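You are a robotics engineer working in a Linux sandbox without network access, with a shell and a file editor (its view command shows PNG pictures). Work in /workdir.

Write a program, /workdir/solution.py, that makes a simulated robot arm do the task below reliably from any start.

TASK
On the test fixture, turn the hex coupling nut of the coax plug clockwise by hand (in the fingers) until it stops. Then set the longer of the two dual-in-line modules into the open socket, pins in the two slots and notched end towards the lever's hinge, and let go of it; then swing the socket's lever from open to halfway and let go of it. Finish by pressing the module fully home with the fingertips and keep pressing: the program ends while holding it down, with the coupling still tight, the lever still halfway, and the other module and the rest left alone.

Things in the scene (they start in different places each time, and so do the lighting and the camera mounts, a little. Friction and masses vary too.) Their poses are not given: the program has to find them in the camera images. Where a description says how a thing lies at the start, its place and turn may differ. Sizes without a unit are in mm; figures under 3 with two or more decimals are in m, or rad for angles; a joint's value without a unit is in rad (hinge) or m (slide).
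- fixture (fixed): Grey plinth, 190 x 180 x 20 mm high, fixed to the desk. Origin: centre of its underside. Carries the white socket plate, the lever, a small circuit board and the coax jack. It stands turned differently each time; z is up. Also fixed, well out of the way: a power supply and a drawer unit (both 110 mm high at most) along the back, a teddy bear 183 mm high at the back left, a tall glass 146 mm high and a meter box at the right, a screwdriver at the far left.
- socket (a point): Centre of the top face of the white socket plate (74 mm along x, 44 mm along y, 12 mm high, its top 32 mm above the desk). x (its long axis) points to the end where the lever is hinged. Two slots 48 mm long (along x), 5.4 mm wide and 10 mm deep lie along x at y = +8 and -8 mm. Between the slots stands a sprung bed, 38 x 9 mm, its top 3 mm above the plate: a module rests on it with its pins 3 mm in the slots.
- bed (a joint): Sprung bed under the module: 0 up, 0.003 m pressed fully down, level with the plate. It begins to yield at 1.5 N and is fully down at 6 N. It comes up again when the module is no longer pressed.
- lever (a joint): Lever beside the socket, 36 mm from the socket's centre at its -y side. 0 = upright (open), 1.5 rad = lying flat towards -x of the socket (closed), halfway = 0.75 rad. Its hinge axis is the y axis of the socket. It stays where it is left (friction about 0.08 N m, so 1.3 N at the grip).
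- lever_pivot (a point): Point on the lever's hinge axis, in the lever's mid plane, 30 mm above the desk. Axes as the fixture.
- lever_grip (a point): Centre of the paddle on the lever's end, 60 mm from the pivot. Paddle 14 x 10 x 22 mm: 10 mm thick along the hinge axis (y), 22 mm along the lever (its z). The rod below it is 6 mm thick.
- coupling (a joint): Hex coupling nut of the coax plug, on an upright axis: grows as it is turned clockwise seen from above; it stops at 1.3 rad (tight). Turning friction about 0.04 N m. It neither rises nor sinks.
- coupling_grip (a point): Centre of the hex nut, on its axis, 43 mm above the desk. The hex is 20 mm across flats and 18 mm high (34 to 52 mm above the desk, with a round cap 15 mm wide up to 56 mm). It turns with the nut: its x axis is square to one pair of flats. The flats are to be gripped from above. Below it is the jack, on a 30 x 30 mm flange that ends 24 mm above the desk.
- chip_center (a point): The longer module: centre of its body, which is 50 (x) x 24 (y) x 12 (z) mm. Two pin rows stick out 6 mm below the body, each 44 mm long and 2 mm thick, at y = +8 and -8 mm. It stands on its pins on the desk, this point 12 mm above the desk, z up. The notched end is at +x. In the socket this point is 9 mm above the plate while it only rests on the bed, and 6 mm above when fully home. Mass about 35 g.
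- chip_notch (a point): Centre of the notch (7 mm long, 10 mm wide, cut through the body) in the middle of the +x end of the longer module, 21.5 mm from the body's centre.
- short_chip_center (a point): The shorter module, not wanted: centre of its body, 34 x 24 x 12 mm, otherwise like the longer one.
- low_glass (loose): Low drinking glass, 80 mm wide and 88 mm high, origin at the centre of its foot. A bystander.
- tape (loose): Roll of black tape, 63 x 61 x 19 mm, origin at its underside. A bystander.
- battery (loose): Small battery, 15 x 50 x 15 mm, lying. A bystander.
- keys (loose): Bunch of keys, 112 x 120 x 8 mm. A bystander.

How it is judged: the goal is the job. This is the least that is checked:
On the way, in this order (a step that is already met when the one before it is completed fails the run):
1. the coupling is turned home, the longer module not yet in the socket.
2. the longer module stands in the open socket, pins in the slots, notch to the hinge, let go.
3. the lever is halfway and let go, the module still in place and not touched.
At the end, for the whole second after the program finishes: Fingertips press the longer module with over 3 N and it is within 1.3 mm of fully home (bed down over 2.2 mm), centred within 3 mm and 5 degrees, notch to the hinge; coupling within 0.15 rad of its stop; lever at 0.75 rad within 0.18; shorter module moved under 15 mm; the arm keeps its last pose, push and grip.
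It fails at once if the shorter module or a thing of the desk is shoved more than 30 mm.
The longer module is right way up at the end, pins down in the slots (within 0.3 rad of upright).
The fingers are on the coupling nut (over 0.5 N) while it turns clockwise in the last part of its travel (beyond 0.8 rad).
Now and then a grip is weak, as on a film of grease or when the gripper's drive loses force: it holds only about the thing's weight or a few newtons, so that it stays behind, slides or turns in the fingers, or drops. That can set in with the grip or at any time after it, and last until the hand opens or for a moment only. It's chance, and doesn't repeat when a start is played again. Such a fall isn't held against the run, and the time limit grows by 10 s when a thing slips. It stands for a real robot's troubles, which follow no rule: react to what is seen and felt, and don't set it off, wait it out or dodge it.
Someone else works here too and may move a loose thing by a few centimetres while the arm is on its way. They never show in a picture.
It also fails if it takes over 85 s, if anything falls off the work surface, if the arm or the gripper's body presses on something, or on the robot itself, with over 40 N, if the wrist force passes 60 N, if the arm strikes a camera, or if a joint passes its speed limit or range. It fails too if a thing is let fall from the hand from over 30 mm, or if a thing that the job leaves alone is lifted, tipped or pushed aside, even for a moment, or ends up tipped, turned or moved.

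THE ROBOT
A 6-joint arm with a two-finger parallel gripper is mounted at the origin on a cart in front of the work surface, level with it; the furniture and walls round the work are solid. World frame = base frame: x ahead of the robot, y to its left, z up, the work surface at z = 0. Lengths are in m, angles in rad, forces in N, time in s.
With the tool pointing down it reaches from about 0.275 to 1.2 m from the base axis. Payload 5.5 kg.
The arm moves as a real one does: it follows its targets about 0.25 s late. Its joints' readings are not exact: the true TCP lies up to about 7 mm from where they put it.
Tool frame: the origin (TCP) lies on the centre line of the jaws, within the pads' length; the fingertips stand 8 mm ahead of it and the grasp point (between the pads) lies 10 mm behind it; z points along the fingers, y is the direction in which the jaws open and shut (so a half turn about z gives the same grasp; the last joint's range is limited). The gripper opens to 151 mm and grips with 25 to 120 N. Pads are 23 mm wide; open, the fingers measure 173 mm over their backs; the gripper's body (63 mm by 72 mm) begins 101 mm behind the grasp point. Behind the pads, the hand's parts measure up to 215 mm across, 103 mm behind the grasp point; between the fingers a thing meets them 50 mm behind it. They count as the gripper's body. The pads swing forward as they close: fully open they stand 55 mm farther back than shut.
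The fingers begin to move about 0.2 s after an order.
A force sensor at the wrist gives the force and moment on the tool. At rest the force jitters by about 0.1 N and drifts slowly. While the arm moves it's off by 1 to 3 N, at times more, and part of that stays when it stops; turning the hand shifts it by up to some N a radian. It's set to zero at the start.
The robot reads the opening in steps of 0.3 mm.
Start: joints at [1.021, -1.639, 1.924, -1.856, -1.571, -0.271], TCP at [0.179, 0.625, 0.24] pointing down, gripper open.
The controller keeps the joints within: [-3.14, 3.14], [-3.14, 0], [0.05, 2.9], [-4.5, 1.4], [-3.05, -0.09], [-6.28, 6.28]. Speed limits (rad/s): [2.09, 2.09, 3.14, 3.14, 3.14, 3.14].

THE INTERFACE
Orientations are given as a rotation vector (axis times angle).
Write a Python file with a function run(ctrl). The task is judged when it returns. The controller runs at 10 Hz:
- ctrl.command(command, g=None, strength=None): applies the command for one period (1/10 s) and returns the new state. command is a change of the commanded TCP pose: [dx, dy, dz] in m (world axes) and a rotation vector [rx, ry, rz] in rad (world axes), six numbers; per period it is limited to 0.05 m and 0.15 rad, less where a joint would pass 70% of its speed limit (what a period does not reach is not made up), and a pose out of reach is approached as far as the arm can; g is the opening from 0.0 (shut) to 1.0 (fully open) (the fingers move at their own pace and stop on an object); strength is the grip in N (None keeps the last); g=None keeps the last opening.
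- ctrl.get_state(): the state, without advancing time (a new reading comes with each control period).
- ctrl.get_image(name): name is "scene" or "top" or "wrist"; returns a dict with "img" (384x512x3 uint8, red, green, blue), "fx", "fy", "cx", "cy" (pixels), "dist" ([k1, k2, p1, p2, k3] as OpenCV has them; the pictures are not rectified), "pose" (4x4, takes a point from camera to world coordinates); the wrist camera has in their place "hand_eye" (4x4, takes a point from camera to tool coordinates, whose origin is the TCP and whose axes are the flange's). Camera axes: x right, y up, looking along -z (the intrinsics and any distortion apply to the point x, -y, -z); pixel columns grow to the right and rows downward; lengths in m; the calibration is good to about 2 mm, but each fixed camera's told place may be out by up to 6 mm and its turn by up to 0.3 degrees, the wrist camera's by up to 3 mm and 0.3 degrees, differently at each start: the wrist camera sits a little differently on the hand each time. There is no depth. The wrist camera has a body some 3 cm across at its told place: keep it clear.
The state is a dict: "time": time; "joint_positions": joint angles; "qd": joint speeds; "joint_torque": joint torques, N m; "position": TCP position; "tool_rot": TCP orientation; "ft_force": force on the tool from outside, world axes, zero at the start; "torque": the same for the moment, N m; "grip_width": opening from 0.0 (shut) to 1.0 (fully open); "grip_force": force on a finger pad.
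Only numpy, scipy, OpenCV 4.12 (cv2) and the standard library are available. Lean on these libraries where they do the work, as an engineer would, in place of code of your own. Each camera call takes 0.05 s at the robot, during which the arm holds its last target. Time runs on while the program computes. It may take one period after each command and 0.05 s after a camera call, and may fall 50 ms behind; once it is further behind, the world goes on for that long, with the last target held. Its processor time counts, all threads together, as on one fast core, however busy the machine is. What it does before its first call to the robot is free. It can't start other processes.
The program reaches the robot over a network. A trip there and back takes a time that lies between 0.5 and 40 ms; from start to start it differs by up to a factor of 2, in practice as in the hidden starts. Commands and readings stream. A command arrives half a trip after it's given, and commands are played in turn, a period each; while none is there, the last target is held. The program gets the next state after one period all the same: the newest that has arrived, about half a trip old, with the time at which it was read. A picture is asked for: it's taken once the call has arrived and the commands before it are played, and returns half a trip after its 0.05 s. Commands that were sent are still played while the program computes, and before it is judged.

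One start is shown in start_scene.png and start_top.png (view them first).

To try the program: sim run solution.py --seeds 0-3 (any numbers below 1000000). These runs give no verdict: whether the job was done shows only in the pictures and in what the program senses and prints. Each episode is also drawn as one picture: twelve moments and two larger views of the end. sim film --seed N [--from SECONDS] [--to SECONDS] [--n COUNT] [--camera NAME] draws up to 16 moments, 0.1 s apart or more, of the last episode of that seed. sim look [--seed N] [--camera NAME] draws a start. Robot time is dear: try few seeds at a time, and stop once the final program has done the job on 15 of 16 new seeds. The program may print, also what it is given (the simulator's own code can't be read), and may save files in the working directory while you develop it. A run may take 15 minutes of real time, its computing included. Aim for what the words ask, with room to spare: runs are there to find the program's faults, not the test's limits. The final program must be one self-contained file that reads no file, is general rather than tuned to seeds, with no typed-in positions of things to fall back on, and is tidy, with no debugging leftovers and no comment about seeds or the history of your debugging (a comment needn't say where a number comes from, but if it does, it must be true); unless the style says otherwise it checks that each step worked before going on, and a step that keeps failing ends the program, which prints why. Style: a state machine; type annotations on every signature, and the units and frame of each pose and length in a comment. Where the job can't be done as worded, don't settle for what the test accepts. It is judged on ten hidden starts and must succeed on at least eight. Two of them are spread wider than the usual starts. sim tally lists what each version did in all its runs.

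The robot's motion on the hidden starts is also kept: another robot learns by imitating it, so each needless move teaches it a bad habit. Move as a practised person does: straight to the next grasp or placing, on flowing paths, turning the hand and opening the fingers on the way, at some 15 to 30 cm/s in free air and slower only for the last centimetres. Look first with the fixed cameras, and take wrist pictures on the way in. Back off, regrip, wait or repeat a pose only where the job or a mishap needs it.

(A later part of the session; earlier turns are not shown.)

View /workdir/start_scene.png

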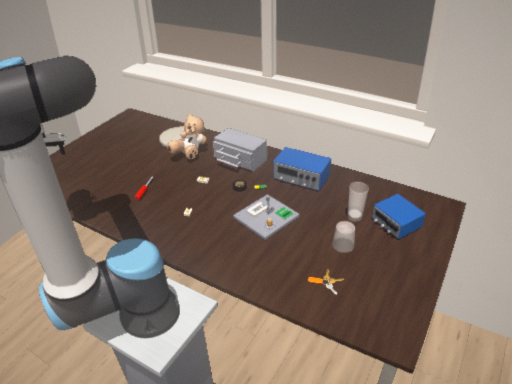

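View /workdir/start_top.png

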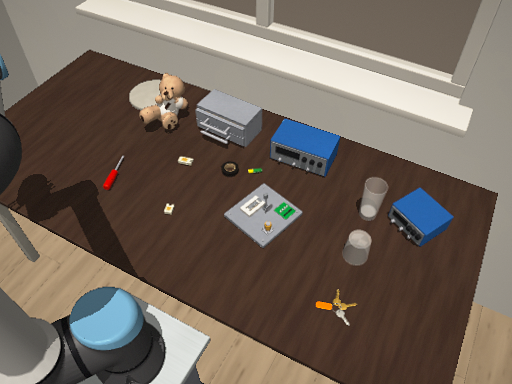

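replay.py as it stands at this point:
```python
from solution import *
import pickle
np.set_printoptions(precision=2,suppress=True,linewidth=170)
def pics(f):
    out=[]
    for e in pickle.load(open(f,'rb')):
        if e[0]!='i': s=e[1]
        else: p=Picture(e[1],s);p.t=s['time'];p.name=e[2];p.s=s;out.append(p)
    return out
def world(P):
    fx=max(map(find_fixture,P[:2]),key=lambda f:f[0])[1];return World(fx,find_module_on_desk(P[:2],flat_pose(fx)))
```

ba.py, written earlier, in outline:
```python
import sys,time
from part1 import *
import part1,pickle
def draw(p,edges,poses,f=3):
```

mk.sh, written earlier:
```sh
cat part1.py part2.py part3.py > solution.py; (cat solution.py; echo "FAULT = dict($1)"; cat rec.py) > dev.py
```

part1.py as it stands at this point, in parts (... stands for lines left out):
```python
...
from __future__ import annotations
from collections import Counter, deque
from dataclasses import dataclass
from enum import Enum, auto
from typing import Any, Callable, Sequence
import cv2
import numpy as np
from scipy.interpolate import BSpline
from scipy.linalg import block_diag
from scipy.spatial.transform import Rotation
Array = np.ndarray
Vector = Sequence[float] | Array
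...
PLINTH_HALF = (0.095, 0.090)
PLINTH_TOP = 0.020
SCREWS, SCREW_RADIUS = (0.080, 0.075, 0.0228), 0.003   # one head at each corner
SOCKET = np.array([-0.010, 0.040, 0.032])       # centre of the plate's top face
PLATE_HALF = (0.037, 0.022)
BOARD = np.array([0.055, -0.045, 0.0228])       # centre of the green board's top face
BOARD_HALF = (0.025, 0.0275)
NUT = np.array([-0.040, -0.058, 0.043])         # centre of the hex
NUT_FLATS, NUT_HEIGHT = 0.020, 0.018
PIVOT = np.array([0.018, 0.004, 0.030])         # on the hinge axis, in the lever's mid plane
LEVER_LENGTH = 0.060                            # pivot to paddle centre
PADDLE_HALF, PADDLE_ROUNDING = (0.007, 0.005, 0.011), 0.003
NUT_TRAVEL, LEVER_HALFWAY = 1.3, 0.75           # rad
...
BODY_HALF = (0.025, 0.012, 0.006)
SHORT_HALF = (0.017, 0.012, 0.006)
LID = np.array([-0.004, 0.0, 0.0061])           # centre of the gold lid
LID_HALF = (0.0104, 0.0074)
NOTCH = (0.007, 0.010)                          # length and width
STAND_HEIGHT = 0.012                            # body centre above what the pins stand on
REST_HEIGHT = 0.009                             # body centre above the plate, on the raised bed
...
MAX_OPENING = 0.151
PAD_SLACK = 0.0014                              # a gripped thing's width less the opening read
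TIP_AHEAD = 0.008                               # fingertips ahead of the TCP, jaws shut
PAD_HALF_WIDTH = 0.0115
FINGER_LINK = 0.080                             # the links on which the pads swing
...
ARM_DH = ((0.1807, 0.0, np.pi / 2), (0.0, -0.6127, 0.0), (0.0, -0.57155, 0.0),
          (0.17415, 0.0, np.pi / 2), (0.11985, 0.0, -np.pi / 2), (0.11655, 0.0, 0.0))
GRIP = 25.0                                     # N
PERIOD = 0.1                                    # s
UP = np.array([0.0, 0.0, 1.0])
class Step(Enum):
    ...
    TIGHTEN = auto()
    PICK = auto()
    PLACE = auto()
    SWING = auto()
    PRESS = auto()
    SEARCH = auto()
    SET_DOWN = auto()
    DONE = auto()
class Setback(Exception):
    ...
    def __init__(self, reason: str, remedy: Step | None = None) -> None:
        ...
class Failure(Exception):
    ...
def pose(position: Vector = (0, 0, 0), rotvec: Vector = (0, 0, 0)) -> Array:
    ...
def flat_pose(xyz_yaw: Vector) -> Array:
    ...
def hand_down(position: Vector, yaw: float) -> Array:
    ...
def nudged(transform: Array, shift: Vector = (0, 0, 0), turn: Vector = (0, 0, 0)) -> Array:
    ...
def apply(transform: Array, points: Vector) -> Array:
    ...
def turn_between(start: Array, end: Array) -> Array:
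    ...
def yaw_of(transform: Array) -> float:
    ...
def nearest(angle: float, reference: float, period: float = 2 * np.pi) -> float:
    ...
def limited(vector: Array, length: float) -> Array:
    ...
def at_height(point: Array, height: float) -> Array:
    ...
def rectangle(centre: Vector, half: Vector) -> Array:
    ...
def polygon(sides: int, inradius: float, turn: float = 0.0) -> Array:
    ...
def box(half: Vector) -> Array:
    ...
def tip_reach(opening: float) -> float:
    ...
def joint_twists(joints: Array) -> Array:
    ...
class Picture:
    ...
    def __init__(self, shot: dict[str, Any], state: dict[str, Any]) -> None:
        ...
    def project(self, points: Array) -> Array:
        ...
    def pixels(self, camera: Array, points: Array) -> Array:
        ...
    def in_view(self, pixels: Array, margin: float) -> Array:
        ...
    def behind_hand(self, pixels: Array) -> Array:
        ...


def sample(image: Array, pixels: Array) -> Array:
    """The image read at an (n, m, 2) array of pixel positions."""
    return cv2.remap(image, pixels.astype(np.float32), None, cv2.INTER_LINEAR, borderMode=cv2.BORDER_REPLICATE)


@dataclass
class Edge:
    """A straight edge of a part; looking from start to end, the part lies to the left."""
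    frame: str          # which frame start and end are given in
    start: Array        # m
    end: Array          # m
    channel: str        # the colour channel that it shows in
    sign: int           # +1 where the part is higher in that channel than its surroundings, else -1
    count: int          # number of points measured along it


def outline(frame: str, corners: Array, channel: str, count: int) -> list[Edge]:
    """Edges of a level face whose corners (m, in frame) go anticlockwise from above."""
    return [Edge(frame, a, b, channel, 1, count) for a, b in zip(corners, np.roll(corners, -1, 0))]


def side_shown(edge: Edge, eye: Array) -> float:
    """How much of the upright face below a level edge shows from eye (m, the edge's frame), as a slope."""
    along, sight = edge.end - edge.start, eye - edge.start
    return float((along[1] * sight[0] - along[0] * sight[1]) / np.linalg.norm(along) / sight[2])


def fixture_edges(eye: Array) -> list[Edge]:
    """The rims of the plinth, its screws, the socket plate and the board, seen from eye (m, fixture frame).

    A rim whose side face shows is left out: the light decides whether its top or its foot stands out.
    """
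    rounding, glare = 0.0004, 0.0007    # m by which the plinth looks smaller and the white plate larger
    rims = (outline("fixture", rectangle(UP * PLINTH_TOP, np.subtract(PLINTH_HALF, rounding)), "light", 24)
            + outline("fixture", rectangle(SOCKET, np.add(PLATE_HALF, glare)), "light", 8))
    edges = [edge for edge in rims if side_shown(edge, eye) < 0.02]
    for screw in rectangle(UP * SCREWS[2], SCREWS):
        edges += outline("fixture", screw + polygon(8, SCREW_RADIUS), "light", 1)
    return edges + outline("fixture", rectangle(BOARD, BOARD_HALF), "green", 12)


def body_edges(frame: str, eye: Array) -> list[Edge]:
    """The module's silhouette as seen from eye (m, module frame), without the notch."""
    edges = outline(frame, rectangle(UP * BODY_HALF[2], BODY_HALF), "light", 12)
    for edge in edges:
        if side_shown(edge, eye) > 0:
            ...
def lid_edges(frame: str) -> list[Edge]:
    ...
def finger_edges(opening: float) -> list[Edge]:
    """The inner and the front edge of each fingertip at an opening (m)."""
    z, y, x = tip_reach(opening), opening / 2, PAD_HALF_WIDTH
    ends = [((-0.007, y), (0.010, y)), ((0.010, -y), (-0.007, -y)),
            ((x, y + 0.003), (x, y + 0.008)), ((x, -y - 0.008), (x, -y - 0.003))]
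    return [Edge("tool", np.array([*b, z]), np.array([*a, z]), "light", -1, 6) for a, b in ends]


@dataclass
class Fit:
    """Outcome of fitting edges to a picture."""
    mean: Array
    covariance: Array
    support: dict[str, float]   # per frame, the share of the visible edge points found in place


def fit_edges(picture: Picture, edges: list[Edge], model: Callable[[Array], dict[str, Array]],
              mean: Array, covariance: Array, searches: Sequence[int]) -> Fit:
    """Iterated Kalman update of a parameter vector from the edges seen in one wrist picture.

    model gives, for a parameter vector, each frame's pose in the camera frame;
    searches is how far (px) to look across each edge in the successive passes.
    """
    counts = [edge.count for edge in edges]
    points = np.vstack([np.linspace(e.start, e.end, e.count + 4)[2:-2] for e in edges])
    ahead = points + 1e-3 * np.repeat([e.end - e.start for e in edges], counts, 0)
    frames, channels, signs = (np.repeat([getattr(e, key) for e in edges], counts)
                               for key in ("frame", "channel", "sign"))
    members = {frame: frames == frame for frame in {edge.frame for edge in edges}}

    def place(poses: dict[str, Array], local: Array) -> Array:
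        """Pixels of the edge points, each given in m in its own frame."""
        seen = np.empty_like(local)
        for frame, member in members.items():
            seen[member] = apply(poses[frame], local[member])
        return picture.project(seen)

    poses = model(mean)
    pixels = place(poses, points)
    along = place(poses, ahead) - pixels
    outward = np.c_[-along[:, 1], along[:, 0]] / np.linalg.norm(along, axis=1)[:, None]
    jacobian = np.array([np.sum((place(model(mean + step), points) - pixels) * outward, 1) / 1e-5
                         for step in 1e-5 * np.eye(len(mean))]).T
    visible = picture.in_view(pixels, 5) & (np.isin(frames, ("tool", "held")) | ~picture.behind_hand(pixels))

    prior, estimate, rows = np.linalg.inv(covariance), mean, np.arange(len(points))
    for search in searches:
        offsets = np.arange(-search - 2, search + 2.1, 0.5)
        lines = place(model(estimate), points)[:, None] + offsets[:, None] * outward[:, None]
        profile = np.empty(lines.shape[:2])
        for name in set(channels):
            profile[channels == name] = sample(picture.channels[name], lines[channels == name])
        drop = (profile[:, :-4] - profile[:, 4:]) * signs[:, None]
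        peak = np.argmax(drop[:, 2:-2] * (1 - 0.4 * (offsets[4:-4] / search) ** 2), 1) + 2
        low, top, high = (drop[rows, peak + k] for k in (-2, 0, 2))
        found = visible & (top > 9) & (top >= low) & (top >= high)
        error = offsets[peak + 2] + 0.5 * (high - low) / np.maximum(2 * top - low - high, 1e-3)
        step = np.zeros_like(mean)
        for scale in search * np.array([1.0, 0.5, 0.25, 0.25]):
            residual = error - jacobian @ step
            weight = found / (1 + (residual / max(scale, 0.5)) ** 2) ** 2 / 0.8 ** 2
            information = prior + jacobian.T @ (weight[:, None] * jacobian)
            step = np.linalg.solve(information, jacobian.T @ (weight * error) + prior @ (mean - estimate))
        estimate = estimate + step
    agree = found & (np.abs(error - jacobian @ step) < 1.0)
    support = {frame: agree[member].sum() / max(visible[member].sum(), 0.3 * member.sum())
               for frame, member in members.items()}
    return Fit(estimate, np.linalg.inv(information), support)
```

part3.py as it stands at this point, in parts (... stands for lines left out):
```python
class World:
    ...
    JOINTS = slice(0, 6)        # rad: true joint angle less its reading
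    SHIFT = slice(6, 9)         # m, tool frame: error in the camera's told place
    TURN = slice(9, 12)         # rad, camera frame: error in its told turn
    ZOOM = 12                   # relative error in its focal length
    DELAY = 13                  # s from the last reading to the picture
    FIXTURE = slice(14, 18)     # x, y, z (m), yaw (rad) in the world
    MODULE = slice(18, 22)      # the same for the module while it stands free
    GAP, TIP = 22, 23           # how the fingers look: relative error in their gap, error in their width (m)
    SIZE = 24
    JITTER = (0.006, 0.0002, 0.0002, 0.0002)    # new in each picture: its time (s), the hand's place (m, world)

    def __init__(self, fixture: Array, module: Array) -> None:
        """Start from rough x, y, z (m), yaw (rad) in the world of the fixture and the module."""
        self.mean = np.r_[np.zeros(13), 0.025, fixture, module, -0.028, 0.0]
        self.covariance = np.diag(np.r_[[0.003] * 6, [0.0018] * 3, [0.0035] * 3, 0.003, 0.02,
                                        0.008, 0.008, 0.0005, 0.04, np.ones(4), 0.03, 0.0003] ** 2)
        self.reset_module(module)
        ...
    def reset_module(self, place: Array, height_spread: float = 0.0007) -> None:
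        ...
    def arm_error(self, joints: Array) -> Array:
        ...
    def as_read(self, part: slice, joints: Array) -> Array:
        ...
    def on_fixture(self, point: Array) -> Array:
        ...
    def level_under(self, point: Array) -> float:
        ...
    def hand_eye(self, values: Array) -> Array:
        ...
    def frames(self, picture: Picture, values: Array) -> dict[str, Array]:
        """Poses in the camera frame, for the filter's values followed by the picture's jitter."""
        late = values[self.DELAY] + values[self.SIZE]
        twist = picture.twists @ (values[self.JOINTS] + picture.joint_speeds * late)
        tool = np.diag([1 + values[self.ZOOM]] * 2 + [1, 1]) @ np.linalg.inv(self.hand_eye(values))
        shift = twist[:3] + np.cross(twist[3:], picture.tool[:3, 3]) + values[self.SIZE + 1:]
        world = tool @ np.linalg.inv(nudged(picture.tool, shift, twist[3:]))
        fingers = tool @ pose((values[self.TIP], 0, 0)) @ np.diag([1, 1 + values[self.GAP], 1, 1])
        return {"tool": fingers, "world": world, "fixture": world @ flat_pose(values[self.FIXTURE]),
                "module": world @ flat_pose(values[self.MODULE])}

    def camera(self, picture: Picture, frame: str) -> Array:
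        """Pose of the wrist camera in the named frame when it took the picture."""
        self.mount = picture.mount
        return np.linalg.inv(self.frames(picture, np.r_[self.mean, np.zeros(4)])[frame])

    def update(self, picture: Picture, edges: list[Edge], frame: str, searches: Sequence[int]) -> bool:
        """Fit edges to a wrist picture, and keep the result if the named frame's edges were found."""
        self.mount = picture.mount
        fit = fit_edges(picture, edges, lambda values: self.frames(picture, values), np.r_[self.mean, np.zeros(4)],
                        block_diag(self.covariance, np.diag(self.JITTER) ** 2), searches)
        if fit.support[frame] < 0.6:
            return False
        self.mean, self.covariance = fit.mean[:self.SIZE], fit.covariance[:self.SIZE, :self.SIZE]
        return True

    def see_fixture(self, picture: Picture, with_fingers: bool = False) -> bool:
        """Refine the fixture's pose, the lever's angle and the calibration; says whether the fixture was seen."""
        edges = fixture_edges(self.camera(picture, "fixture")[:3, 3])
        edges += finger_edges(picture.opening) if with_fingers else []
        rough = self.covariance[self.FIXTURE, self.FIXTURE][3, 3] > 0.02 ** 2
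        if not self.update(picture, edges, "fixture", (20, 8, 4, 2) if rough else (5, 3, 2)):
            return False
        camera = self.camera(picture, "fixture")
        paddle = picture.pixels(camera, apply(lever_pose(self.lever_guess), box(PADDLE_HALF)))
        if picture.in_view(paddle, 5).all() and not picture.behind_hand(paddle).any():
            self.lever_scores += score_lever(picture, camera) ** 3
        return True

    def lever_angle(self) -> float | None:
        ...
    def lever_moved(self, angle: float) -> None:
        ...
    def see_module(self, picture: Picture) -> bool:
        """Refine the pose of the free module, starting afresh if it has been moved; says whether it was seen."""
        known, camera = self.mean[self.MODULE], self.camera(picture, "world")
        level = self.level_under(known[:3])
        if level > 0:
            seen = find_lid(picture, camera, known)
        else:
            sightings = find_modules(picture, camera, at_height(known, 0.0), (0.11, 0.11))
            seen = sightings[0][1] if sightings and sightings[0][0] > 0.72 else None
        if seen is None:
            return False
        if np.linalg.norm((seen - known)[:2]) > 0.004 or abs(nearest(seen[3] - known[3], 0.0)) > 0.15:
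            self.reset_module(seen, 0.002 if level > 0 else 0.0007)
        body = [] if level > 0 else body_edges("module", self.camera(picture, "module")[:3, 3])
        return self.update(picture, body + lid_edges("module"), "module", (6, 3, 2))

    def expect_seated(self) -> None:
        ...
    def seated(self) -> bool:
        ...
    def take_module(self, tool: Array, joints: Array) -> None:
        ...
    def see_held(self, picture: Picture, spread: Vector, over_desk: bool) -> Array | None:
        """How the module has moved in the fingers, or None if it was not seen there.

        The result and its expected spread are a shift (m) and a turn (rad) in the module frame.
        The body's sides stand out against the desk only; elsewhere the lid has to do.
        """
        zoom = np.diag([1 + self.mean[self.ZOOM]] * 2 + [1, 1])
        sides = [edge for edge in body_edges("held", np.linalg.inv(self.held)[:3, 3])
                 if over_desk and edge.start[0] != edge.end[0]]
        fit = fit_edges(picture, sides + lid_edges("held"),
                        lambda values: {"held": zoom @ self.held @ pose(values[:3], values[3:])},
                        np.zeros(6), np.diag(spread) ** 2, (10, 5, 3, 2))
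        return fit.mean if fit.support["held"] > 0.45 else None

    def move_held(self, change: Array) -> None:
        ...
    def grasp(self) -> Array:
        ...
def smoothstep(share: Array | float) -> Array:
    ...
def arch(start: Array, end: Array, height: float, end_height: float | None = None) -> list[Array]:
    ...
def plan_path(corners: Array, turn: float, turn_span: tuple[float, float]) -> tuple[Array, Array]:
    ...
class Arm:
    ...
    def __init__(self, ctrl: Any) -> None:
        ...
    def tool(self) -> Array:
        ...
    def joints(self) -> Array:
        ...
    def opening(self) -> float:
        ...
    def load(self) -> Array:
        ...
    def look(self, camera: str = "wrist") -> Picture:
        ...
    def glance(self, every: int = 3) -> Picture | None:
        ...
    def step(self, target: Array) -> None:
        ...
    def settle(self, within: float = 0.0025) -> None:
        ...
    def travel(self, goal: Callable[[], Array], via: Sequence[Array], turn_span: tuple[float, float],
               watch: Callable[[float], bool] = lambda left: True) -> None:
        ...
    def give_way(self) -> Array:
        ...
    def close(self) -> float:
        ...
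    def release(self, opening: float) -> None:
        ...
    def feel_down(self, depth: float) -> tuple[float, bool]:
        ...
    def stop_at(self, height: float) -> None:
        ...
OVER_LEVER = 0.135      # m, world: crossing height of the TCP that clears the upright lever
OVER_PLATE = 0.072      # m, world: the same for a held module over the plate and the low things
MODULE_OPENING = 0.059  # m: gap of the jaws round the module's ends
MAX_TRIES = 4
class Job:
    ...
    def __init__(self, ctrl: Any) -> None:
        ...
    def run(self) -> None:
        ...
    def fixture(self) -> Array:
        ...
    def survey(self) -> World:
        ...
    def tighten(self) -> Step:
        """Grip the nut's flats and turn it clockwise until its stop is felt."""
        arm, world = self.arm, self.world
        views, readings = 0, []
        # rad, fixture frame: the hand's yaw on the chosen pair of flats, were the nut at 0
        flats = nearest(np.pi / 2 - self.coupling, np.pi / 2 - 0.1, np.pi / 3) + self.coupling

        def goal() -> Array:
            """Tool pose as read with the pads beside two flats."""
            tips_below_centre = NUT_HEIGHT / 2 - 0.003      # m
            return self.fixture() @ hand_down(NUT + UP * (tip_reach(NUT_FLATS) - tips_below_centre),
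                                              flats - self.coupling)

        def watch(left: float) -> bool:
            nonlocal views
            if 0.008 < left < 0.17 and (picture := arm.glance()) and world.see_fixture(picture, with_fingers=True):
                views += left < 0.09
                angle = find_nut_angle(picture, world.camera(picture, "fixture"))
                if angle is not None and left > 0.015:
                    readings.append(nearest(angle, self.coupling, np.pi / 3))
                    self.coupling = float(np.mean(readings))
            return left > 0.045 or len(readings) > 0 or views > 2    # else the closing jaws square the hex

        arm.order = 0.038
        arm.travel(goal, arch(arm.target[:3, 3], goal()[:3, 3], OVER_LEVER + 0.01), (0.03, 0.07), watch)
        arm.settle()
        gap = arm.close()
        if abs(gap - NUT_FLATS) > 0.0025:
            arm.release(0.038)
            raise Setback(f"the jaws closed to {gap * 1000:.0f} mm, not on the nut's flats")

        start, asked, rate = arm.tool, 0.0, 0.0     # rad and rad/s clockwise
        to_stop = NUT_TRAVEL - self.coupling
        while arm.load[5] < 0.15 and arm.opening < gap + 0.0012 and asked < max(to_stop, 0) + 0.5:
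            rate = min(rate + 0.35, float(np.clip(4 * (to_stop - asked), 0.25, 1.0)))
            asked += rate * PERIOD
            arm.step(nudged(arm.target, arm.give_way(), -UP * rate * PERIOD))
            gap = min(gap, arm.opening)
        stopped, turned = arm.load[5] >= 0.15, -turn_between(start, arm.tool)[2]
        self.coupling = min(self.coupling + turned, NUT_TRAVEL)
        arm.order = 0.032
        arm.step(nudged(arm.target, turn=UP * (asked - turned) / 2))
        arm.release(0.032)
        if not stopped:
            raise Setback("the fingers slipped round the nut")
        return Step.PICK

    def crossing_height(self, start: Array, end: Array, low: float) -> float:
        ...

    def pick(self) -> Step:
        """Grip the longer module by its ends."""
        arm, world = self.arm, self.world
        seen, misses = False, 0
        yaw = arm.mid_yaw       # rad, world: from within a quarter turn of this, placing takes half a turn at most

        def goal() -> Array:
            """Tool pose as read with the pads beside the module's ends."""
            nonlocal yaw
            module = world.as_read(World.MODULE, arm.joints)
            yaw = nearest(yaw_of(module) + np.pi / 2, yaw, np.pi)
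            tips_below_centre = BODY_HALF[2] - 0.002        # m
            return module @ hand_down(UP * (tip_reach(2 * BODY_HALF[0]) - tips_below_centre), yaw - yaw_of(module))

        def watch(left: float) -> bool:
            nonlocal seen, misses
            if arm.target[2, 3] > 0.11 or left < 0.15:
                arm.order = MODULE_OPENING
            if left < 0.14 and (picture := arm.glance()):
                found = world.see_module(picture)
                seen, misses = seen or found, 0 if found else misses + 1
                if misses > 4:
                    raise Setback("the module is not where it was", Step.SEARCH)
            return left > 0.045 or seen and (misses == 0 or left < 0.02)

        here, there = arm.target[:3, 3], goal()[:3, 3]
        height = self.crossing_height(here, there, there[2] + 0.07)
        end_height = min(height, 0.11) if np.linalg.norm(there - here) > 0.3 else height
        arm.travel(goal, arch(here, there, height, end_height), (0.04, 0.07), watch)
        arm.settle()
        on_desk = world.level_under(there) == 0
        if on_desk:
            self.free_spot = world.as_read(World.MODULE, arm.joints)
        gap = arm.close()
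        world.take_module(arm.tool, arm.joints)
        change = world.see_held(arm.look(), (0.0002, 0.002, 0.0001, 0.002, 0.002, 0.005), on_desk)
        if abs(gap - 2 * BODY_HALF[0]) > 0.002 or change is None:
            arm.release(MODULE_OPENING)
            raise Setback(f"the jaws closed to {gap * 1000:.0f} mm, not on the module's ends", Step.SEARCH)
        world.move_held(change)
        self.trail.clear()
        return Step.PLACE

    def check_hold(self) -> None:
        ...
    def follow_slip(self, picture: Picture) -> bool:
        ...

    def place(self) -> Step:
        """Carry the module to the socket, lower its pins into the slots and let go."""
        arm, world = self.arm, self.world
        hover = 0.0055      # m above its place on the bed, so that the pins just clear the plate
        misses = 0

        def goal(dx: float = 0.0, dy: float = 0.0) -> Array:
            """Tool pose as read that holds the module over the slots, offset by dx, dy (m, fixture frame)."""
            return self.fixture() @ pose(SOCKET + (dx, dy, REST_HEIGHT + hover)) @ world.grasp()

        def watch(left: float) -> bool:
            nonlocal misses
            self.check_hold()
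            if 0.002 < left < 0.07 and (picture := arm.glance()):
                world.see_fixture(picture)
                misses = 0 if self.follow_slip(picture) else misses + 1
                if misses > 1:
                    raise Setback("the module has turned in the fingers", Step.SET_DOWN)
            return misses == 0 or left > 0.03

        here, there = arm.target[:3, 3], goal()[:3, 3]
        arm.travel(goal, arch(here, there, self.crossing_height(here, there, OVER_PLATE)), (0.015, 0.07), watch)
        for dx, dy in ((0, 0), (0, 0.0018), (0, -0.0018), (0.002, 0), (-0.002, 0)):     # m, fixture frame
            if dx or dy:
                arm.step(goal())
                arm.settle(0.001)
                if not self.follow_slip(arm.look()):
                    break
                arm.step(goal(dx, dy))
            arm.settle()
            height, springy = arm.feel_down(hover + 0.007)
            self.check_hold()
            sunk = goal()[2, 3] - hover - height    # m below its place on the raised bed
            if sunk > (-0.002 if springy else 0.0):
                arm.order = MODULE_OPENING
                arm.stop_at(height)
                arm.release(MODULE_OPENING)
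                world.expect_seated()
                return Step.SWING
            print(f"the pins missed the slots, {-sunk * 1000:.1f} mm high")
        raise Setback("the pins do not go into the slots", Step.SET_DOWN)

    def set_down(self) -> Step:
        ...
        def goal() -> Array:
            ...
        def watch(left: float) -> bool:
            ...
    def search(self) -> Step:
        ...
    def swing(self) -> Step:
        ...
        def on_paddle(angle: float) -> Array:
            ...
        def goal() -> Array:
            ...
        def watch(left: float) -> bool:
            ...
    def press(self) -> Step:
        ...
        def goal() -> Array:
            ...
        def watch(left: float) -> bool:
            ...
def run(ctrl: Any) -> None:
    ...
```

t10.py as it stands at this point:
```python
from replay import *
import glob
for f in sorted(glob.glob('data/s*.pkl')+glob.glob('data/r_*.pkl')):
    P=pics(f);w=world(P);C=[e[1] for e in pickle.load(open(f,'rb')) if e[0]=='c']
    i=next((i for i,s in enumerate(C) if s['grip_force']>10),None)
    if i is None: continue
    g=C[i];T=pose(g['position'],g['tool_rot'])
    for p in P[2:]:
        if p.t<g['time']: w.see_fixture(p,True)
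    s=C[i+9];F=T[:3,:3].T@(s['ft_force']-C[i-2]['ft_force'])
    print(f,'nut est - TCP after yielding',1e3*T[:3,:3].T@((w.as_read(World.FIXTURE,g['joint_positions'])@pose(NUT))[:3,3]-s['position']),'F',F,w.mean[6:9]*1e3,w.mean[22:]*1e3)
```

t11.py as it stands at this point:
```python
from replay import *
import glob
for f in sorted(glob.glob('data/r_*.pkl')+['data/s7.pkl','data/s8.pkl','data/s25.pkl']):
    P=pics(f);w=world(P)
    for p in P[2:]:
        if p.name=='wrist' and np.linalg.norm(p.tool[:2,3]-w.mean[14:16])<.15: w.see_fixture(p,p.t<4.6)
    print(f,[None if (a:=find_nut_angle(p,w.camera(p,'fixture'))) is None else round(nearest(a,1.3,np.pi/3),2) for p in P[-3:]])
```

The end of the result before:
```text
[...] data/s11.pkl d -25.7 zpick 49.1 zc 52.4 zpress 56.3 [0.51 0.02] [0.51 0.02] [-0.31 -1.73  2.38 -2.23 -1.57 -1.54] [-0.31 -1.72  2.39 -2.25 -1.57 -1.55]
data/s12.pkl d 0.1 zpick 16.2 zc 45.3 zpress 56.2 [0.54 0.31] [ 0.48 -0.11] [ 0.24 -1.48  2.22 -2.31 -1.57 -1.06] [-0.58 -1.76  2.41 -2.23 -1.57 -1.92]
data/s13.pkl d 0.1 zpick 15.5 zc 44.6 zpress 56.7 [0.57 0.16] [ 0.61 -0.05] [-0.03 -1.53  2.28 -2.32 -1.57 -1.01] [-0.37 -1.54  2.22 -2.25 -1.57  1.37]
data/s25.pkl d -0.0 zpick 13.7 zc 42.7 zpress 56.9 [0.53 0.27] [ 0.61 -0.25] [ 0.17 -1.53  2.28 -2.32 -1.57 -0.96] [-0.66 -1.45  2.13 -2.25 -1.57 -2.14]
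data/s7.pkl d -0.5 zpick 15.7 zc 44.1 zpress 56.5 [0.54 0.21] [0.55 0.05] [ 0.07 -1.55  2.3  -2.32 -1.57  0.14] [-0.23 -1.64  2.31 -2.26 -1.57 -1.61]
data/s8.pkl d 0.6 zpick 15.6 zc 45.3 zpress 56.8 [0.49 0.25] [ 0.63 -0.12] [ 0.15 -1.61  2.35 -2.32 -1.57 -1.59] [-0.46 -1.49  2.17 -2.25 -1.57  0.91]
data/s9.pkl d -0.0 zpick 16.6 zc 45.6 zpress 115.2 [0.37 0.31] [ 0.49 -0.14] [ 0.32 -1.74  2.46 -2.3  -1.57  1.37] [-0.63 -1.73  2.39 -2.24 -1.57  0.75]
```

```bash
cd /workdir; cat > t14.py <<'E'
from replay import *
from ba import draw
P=pics('data/s1003.pkl');w=world(P);ims=[]
for p in P[2:]:
    if p.t<6 or 15<p.t<17:
        print(p.t,w.see_fixture(p,p.t<6))
        E=fixture_edges(w.camera(p,'fixture')[:3,3])+outline('fixture',rectangle(SOCKET,PLATE_HALF),'gold',10)+outline('fixture',rectangle(UP*.02,PLINTH_HALF),'gold',20)+outline('fixture',NUT+UP*.009+polygon(6,.01,-.05),'gold',3)
        ims.append(draw(p,E,w.frames(p,np.r_[w.mean,0,0,0,0]),2)[:560,150:950])
cv2.imwrite('v.png',np.vstack([np.hstack(ims[1:3]),np.hstack(ims[4:6]),np.hstack([ims[3],ims[6]])]))
E
python3 t14.py
```

View /workdir/v.png

```text
3.3417 True
3.7083 True
4.0667 True
4.4333 True
15.0167 False
15.3833 True
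15.75 True
16.5083 True
```

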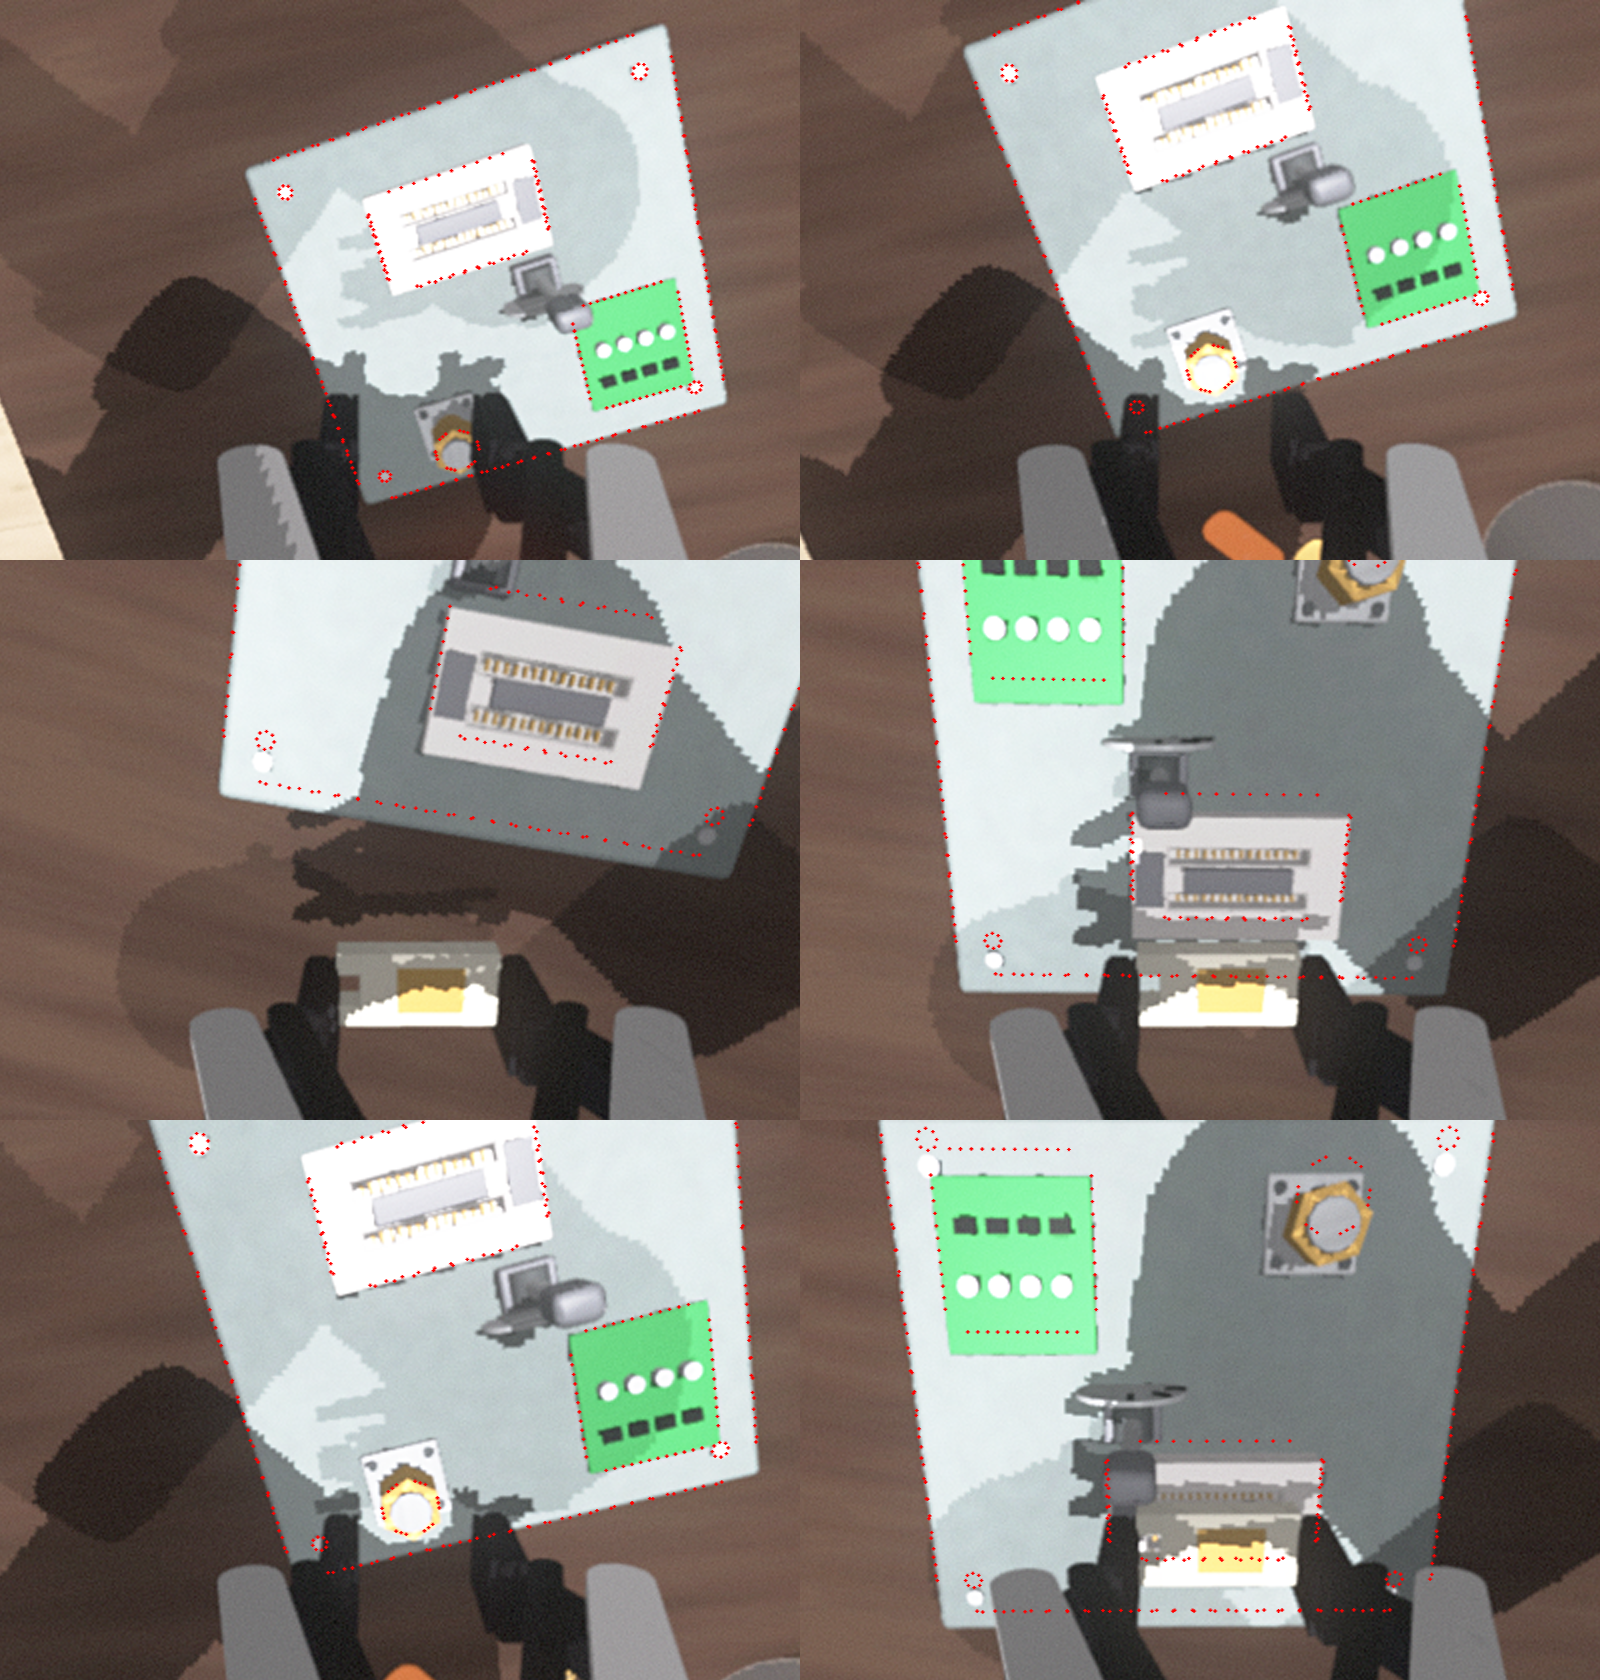

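```bash
cd /workdir; cat > sub.py <<'E'
def sub(f,pairs):
    s=open(f).read()
    for a,b in pairs:
        assert a in s,a
        s=s.replace(a,b)
    open(f,'w').write(s)
E
python3 - <<'E'
from sub import sub
sub('part1.py',[
('''np.array([*a, z]), "light", -1, 6)''','''np.array([*a, z]), "behind", -1, 6)'''),
('''    """The inner and the front edge of each fingertip at an opening (m)."""''','''    """The inner and the front edge of each fingertip at an opening (m), in the channel that see_fingers adds."""'''),
])
s=open('part3.py').read()
a=s.index("    def update(");b=s.index('        camera = self.camera(picture, "fixture")\n        paddle')
s=s[:a]+'''    def update(self, picture: Picture, edges: list[Edge], *attempts: Sequence[int]) -> bool:
        """Fit one frame's edges to a wrist picture, and keep the result if they were found.

        Each attempt gives the searches for fit_edges; the next is only made while the fit is patchy.
        """
        self.mount = picture.mount
        fits: list[Fit] = []
        for searches in attempts:
            if not fits or fits[-1].support < 0.85:
                fits.append(fit_edges(picture, edges, lambda values: self.frames(picture, values)[edges[0].frame],
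                                      np.r_[self.mean, np.zeros(len(self.JITTER))],
                                      block_diag(self.covariance, np.diag(self.JITTER) ** 2), searches))
        fit = max(fits, key=lambda fit: fit.support)
        if fit.support < 0.6:
            return False
        self.mean, self.covariance = fit.mean[:self.SIZE], fit.covariance[:self.SIZE, :self.SIZE]
        return True

    def see_fingers(self, pictures: Sequence[Picture]) -> bool:
        """Find the camera's place on the hand from the fingertips in pictures taken at one opening.

        Only the black fingers stay dark in all of them, which tells them from their shadows.
        """
        brightest = np.max([picture.channels["light"] for picture in pictures], axis=0)
        pictures[-1].channels["behind"] = 100 * np.log(brightest + 30)
        return self.update(pictures[-1], finger_edges(pictures[-1].opening), (8, 4, 2))

    def see_fixture(self, picture: Picture) -> bool:
        """Refine the fixture's pose, the lever's angle and the calibration; says whether the fixture was seen."""
        edges = fixture_edges(self.camera(picture, "fixture")[:3, 3])
        if not self.update(picture, edges, (5, 3, 2), (20, 8, 4, 2)):
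            return False
'''+s[b:]
a=s.index("        here, there = arm.target[:3, 3], goal()[:3, 3]\n        arm.travel(goal, arch(here, there, self.crossing_height(here, there, OVER_PLATE))");b=s.index("            arm.settle()\n            height, springy")
s=s[:a]+'''        for offset in ((0, 0), (0, 0), (0, 0.0018), (0, -0.0018)):
            here, there = arm.target[:3, 3], goal()[:3, 3]
            height = self.crossing_height(here, there, OVER_PLATE)
            arm.travel(goal, arch(here, there, height), (0.015, 0.07), watch)
'''+s[b:]
open('part3.py','w').write(s)
sub('part3.py',[
('''        def goal(dx: float = 0.0, dy: float = 0.0) -> Array:
            """Tool pose as read that holds the module over the slots, offset by dx, dy (m, fixture frame)."""
            return self.fixture() @ pose(SOCKET + (dx, dy, REST_HEIGHT + hover))''','''        def goal() -> Array:
            """Tool pose as read that holds the module over the slots."""
            return self.fixture() @ pose(SOCKET + (0, sideways, REST_HEIGHT + hover))'''),
("        for offset in ((0, 0), (0, 0), (0, 0.0018), (0, -0.0018)):\n","        for sideways in (0.0, 0.0, 0.0018, -0.0018):    # m, fixture frame: a miss gets a new look, then an offset\n"),
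("            height = self.crossing_height(here, there, OVER_PLATE)\n            arm.travel(goal, arch(here, there, height), (0.015, 0.07), watch)","            arm.travel(goal, arch(here, there, self.crossing_height(here, there, OVER_PLATE)), (0.015, 0.07), watch)"),
("    JITTER = (0.006, 0.0002, 0.0002, 0.0002)    # new in each picture: its time (s), the hand's place (m, world)\n",
 "    # Spreads of what is new in each picture: its time (s), the hand's place (m, world), the module's swelling by glare.\n    JITTER = (0.006, 0.0002, 0.0002, 0.0002, 0.02)\n"),
("values[self.SIZE + 1:]","values[self.SIZE + 1:-1]"),
("flat_pose(values[self.MODULE])}","flat_pose(values[self.MODULE]) @ np.diag([1 + values[-1]] * 2 + [1, 1])}"),
("np.r_[self.mean, np.zeros(4)])[frame])","np.r_[self.mean, np.zeros(len(self.JITTER))])[frame])"),
('lid_edges("module"), "module", (6, 3, 2))','lid_edges("module"), (6, 3, 2))'),
('''        fit = fit_edges(picture, sides + lid_edges("held"),
                        lambda values: {"held": zoom @ self.held @ pose(values[:3], values[3:])},''','''        fit = fit_edges(picture, sides + lid_edges("held"),
                        lambda values: zoom @ self.held @ pose(values[:3], values[3:]),'''),
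('fit.support["held"]','fit.support'),
("        views, readings = 0, []\n","        pictures: list[Picture] = []\n        readings: list[float] = []      # rad: the nut's angle in each picture that shows it\n        calibrated, views = False, 0\n"),
('''            nonlocal views
            if 0.008 < left < 0.17 and (picture := arm.glance()) and world.see_fixture(picture, with_fingers=True):
                views += left < 0.09
                angle = find_nut_angle(picture, world.camera(picture, "fixture"))
                if angle is not None and left > 0.015:
                    readings.append(nearest(angle, self.coupling, np.pi / 3))
                    self.coupling = float(np.mean(readings))
            return left > 0.045 or len(readings) > 0 or views > 2    # else the closing jaws square the hex
''','''            nonlocal calibrated, views
            if 0.008 < left < 0.17 and (picture := arm.glance()):
                if abs(picture.opening - arm.order) < 0.001:
                    pictures.append(picture)
                if not calibrated and len(pictures) > 2:
                    calibrated = world.see_fingers(pictures)
                if world.see_fixture(picture):
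                    views += left < 0.09
                    angle = find_nut_angle(picture, world.camera(picture, "fixture"))
                    if angle is not None and left > 0.015:
                        readings.append(nearest(angle, self.coupling, np.pi / 3))
                        self.coupling = float(np.mean(readings))
            # Without a reading of the nut's angle, the closing jaws square the hex.
            return left > 0.045 or calibrated and (len(readings) > 0 or views > 2)
'''),
])
s=open('part1.py').read()
a=s.index("@dataclass\nclass Fit");b=s.index("    prior, estimate, rows")
s=s[:a]+'''@dataclass
class Fit:
    """Outcome of fitting edges to a picture."""
    mean: Array
    covariance: Array
    support: float      # the share of the visible edge points that were found in place


def fit_edges(picture: Picture, edges: list[Edge], model: Callable[[Array], Array],
              mean: Array, covariance: Array, searches: Sequence[int]) -> Fit:
    """Iterated Kalman update of a parameter vector from the edges of one part in a wrist picture.

    model gives, for a parameter vector, the pose of the edges' frame in the camera frame;
    searches is how far (px) to look across each edge in the successive passes.
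    """
    counts = [edge.count for edge in edges]
    points = np.vstack([np.linspace(edge.start, edge.end, edge.count + 4)[2:-2] for edge in edges])
    ahead = points + 1e-3 * np.repeat([edge.end - edge.start for edge in edges], counts, 0)
    channels = np.repeat([edge.channel for edge in edges], counts)
    signs = np.repeat([edge.sign for edge in edges], counts)

    def place(values: Array, local: Array) -> Array:
        """Pixels of points (m, the edges' frame) for a parameter vector."""
        return picture.project(apply(model(values), local))

    pixels = place(mean, points)
    along = place(mean, ahead) - pixels
    outward = np.c_[-along[:, 1], along[:, 0]] / np.linalg.norm(along, axis=1)[:, None]
    jacobian = np.array([np.sum((place(mean + step, points) - pixels) * outward, 1) / 1e-5
                         for step in 1e-5 * np.eye(len(mean))]).T
    visible = picture.in_view(pixels, 5)
    if edges[0].frame not in ("tool", "held"):
        visible &= ~picture.behind_hand(pixels)

'''+s[b:]
a=s.index("    support = {frame")
s=s[:a]+"    return Fit(estimate, np.linalg.inv(information), agree.sum() / max(visible.sum(), 0.3 * len(points)))\n"
s=s.replace("place(model(estimate), points)","place(estimate, points)")
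open('part1.py','w').write(s)
E
sh mk.sh; cat > t15.py <<'E'
from replay import *
import glob,copy,time,solution as S
sup=[];fe=S.fit_edges
def f2(*a):
    r=fe(*a);sup.append((a[1][0].frame[0],a[5][0],round(float(r.support),2)));return r
S.fit_edges=f2
for f in sorted(glob.glob('data/s*.pkl')+glob.glob('data/r_*.pkl')):
    P=pics(f);w=world(P);C=[e[1] for e in pickle.load(open(f,'rb')) if e[0]=='c']
    i=next((i for i,s in enumerate(C) if s['grip_force']>10),len(C)-10);sup.clear()
    g=C[i];T=pose(g['position'],g['tool_rot']);Q=[];cal=False
    for p in P[2:]:
        if p.t<min(g['time'],6.5):
            Q.append(p)
            if not cal and len(Q)>2: cal=w.see_fingers(Q)
            w.see_fixture(p)
    s=C[i+9];h=w.mean[6:9]*1e3;nut=1e3*T[:3,:3].T@((w.as_read(World.FIXTURE,g['joint_positions'])@pose(NUT))[:3,3]-s['position']);first=list(sup)
    tipy=lambda w:1e3*(w.hand_eye(w.mean)@np.linalg.inv(w.mount))[:3,3]
    h=tipy(w);sup.clear()
    for p in P[2:]:
        if p.t>g['time'] and p.name=='wrist' and np.linalg.norm(p.tool[:2,3]-w.mean[14:16])<.2: w.see_fixture(p)
    print(f,'nut',nut,'TCP shift early',h,'final',tipy(w),w.mean[22:]*1e3,'\n    ',' '.join('%s%d:%.2f'%x for x in first),'|',' '.join('%s%d:%.2f'%x for x in sup[:16]))
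E
python3 t15.py
```

```text
data/r_182730.pkl nut [0.18 0.46 2.16] TCP shift early [-1.19 -1.39  1.44] final [-0.98 -1.73  0.56] [-23.07  -0.06] 
     f5:0.51 f20:0.97 f5:0.98 t8:1.00 f5:0.99 f5:1.00 | f5:0.76 f20:0.76 f5:0.89 f5:0.99 f5:0.88 f5:0.49 f20:0.49 f5:0.52 f20:0.56 f5:0.12 f20:0.14 f5:0.26 f20:0.26 f5:0.97 f5:0.98 f5:0.99
data/r_193877.pkl nut [0.12 0.42 1.96] TCP shift early [0.52 2.3  0.05] final [ 1.18  2.22 -1.3 ] [-11.94   0.12] 
     f5:0.90 f5:0.98 t8:1.00 f5:0.97 f5:1.00 f5:0.99 | f5:0.93 f5:1.00 f5:1.00 f5:1.00 f5:0.96 f5:0.73 f20:0.73 f5:0.55 f20:0.55 f5:0.52 f20:0.52 f5:1.00 f5:1.00 f5:1.00 f5:0.99 f5:1.00
data/r_201899.pkl nut [-0.24  0.06  3.37] TCP shift early [-1.54  0.64  1.58] final [-1.34  0.55  1.  ] [-12.34   0.04] 
     f5:0.98 f5:0.97 t8:1.00 f5:0.99 f5:0.99 | f5:0.00 f20:0.00 f5:0.51 f20:0.49 f5:0.19 f20:0.19 f5:0.00 f20:0.00 f5:0.00 f20:0.00 f5:0.00 f20:0.00 f5:0.00 f20:0.00 f5:0.00 f20:0.00
data/r_205571.pkl nut [-0.22  0.02  2.84] TCP shift early [ 1.59 -1.04 -0.5 ] final [ 1.85 -1.14 -1.09] [-13.44  -0.01] 
     f5:0.37 f20:0.35 f5:0.23 f20:0.76 t8:1.00 f5:1.00 f5:1.00 f5:1.00 | f5:0.71 f20:0.71 f5:0.28 f20:0.07 f5:0.82 f20:0.76 f5:0.59 f20:0.57 f5:0.61 f20:0.61 f5:0.87 f5:1.00 f5:0.97 f5:0.98 f5:0.98 f5:1.00
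data/r_208887.pkl nut [-0.36  0.06  3.23] TCP shift early [-1.08 -1.25  0.61] final [-1.02 -1.17 -0.23] [-9.52 -0.12] 
     f5:0.95 f5:0.96 t8:1.00 f5:1.00 f5:1.00 | f5:1.00 f5:0.99 f5:0.99 f5:1.00 f5:0.99 f5:0.92 f5:0.98 f5:0.99 f5:1.00 f5:0.93 f5:0.99 f5:1.00 f5:1.00 f5:1.00 f5:1.00 f5:0.99
data/s10.pkl nut [-0.35  0.23 46.74] TCP shift early [0.5  2.31 0.  ] final [ 0.54  2.31 -0.11] [-19.27  -0.02] 
     f5:0.93 f5:0.98 t8:1.00 f5:0.96 f5:1.00 f5:1.00 f5:1.00 f5:1.00 f5:1.00 f5:1.00 f5:1.00 | f5:1.00 f5:1.00 f5:1.00
data/s1003.pkl nut [2.72 1.14 2.75] TCP shift early [0.18 0.12 0.62] final [ 0.78  0.03 -0.57] [-21.26   0.11] 
     f5:0.60 f20:0.96 f5:0.99 t8:1.00 f5:0.99 f5:0.99 | f5:0.95 f5:0.99 f5:0.96 f5:1.00 f5:0.99 f5:1.00 f5:0.99
data/s11.pkl nut [-0.41 -0.25  2.53] TCP shift early [ 1.68 -1.06 -0.61] final [ 1.94 -1.09 -1.12] [-12.9    0.01] 
     f5:0.35 f20:0.41 f5:0.27 f20:0.74 t8:1.00 f5:1.00 f5:1.00 | f5:0.85 f20:0.79 f5:0.57 f20:0.57 f5:0.61 f20:0.61 f5:0.57 f20:0.57 f5:0.55 f20:0.55 f5:0.83 f20:0.83 f5:1.00 f5:0.98 f5:0.99 f5:0.98
data/s12.pkl nut [-0.19  0.02  2.98] TCP shift early [-1.47  0.58  1.5 ] final [-1.3   0.53  1.  ] [-10.32   0.04] 
     f5:0.97 f5:0.97 t8:1.00 f5:0.99 f5:0.99 | f5:0.00 f20:0.00 f5:0.30 f20:0.32 f5:0.57 f20:0.57 f5:0.95 f5:0.93 f5:0.97 f5:1.00 f5:1.00 f5:0.99 f5:0.99
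data/s13.pkl nut [0.22 0.29 2.07] TCP shift early [-1.16 -1.55  1.58] final [-0.9  -1.71  0.66] [-16.86  -0.04] 
     f5:0.45 f20:0.99 f5:0.96 t8:1.00 f5:0.98 f5:1.00 | f5:0.96 f5:0.98 f5:1.00 f5:0.98 f5:0.98 f5:0.97 f5:1.00 f5:1.00 f5:0.98 f5:1.00 f5:0.97
data/s25.pkl nut [-0.15  0.    0.53] TCP shift early [0.05 2.3  0.72] final [ 0.39  2.26 -0.06] [-17.72   0.03] 
     f5:0.33 f20:0.77 f5:0.95 t8:1.00 f5:0.97 f5:0.98 | f5:0.00 f20:0.00 f5:0.34 f20:0.34 f5:0.59 f20:0.59 f5:0.83 f20:0.83 f5:0.97 f5:0.97 f5:0.95 f5:0.97 f5:0.97 f5:0.98
data/s7.pkl nut [-0.26  0.02  2.14] TCP shift early [-0.43  0.87  0.85] final [-0.14  0.79  0.38] [-11.87   0.1 ] 
     f5:0.18 f20:0.88 f5:0.95 t8:1.00 f5:0.98 f5:0.99 | f5:0.98 f5:0.54 f20:0.58 f5:0.23 f20:0.23 f5:0.38 f20:0.38 f5:0.55 f20:0.55 f5:0.81 f20:0.81 f5:0.92 f5:0.91 f5:1.00 f5:0.98 f5:1.00
data/s8.pkl nut [-0.17 -0.1   2.83] TCP shift early [0.07 0.87 0.65] final [0.   0.9  0.67] [-17.8   -0.04] 
     f5:0.14 f20:0.94 f5:0.96 t8:1.00 f5:1.00 f5:0.99 | f5:0.94 f5:1.00 f5:1.00 f5:0.99 f5:0.96 f5:0.99 f5:0.99 f5:0.98 f5:0.98 f5:0.94
data/s9.pkl nut [-0.43 -0.36  4.  ] TCP shift early [-1.08 -1.25  0.51] final [-1.15 -1.15  0.01] [-9.27 -0.14] 
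     f5:0.92 f5:0.96 t8:1.00 f5:1.00 f5:0.99 f5:0.99 f5:0.99 f5:0.99 f5:0.99 f5:1.00 | f5:0.90 f5:1.00 f5:1.00 f5:0.93 f5:0.99 f5:1.00 f5:1.00 f5:1.00 f5:1.00 f5:1.00 f5:1.00 f5:1.00 f5:1.00 f5:1.00 f5:1.00 f5:1.00
```

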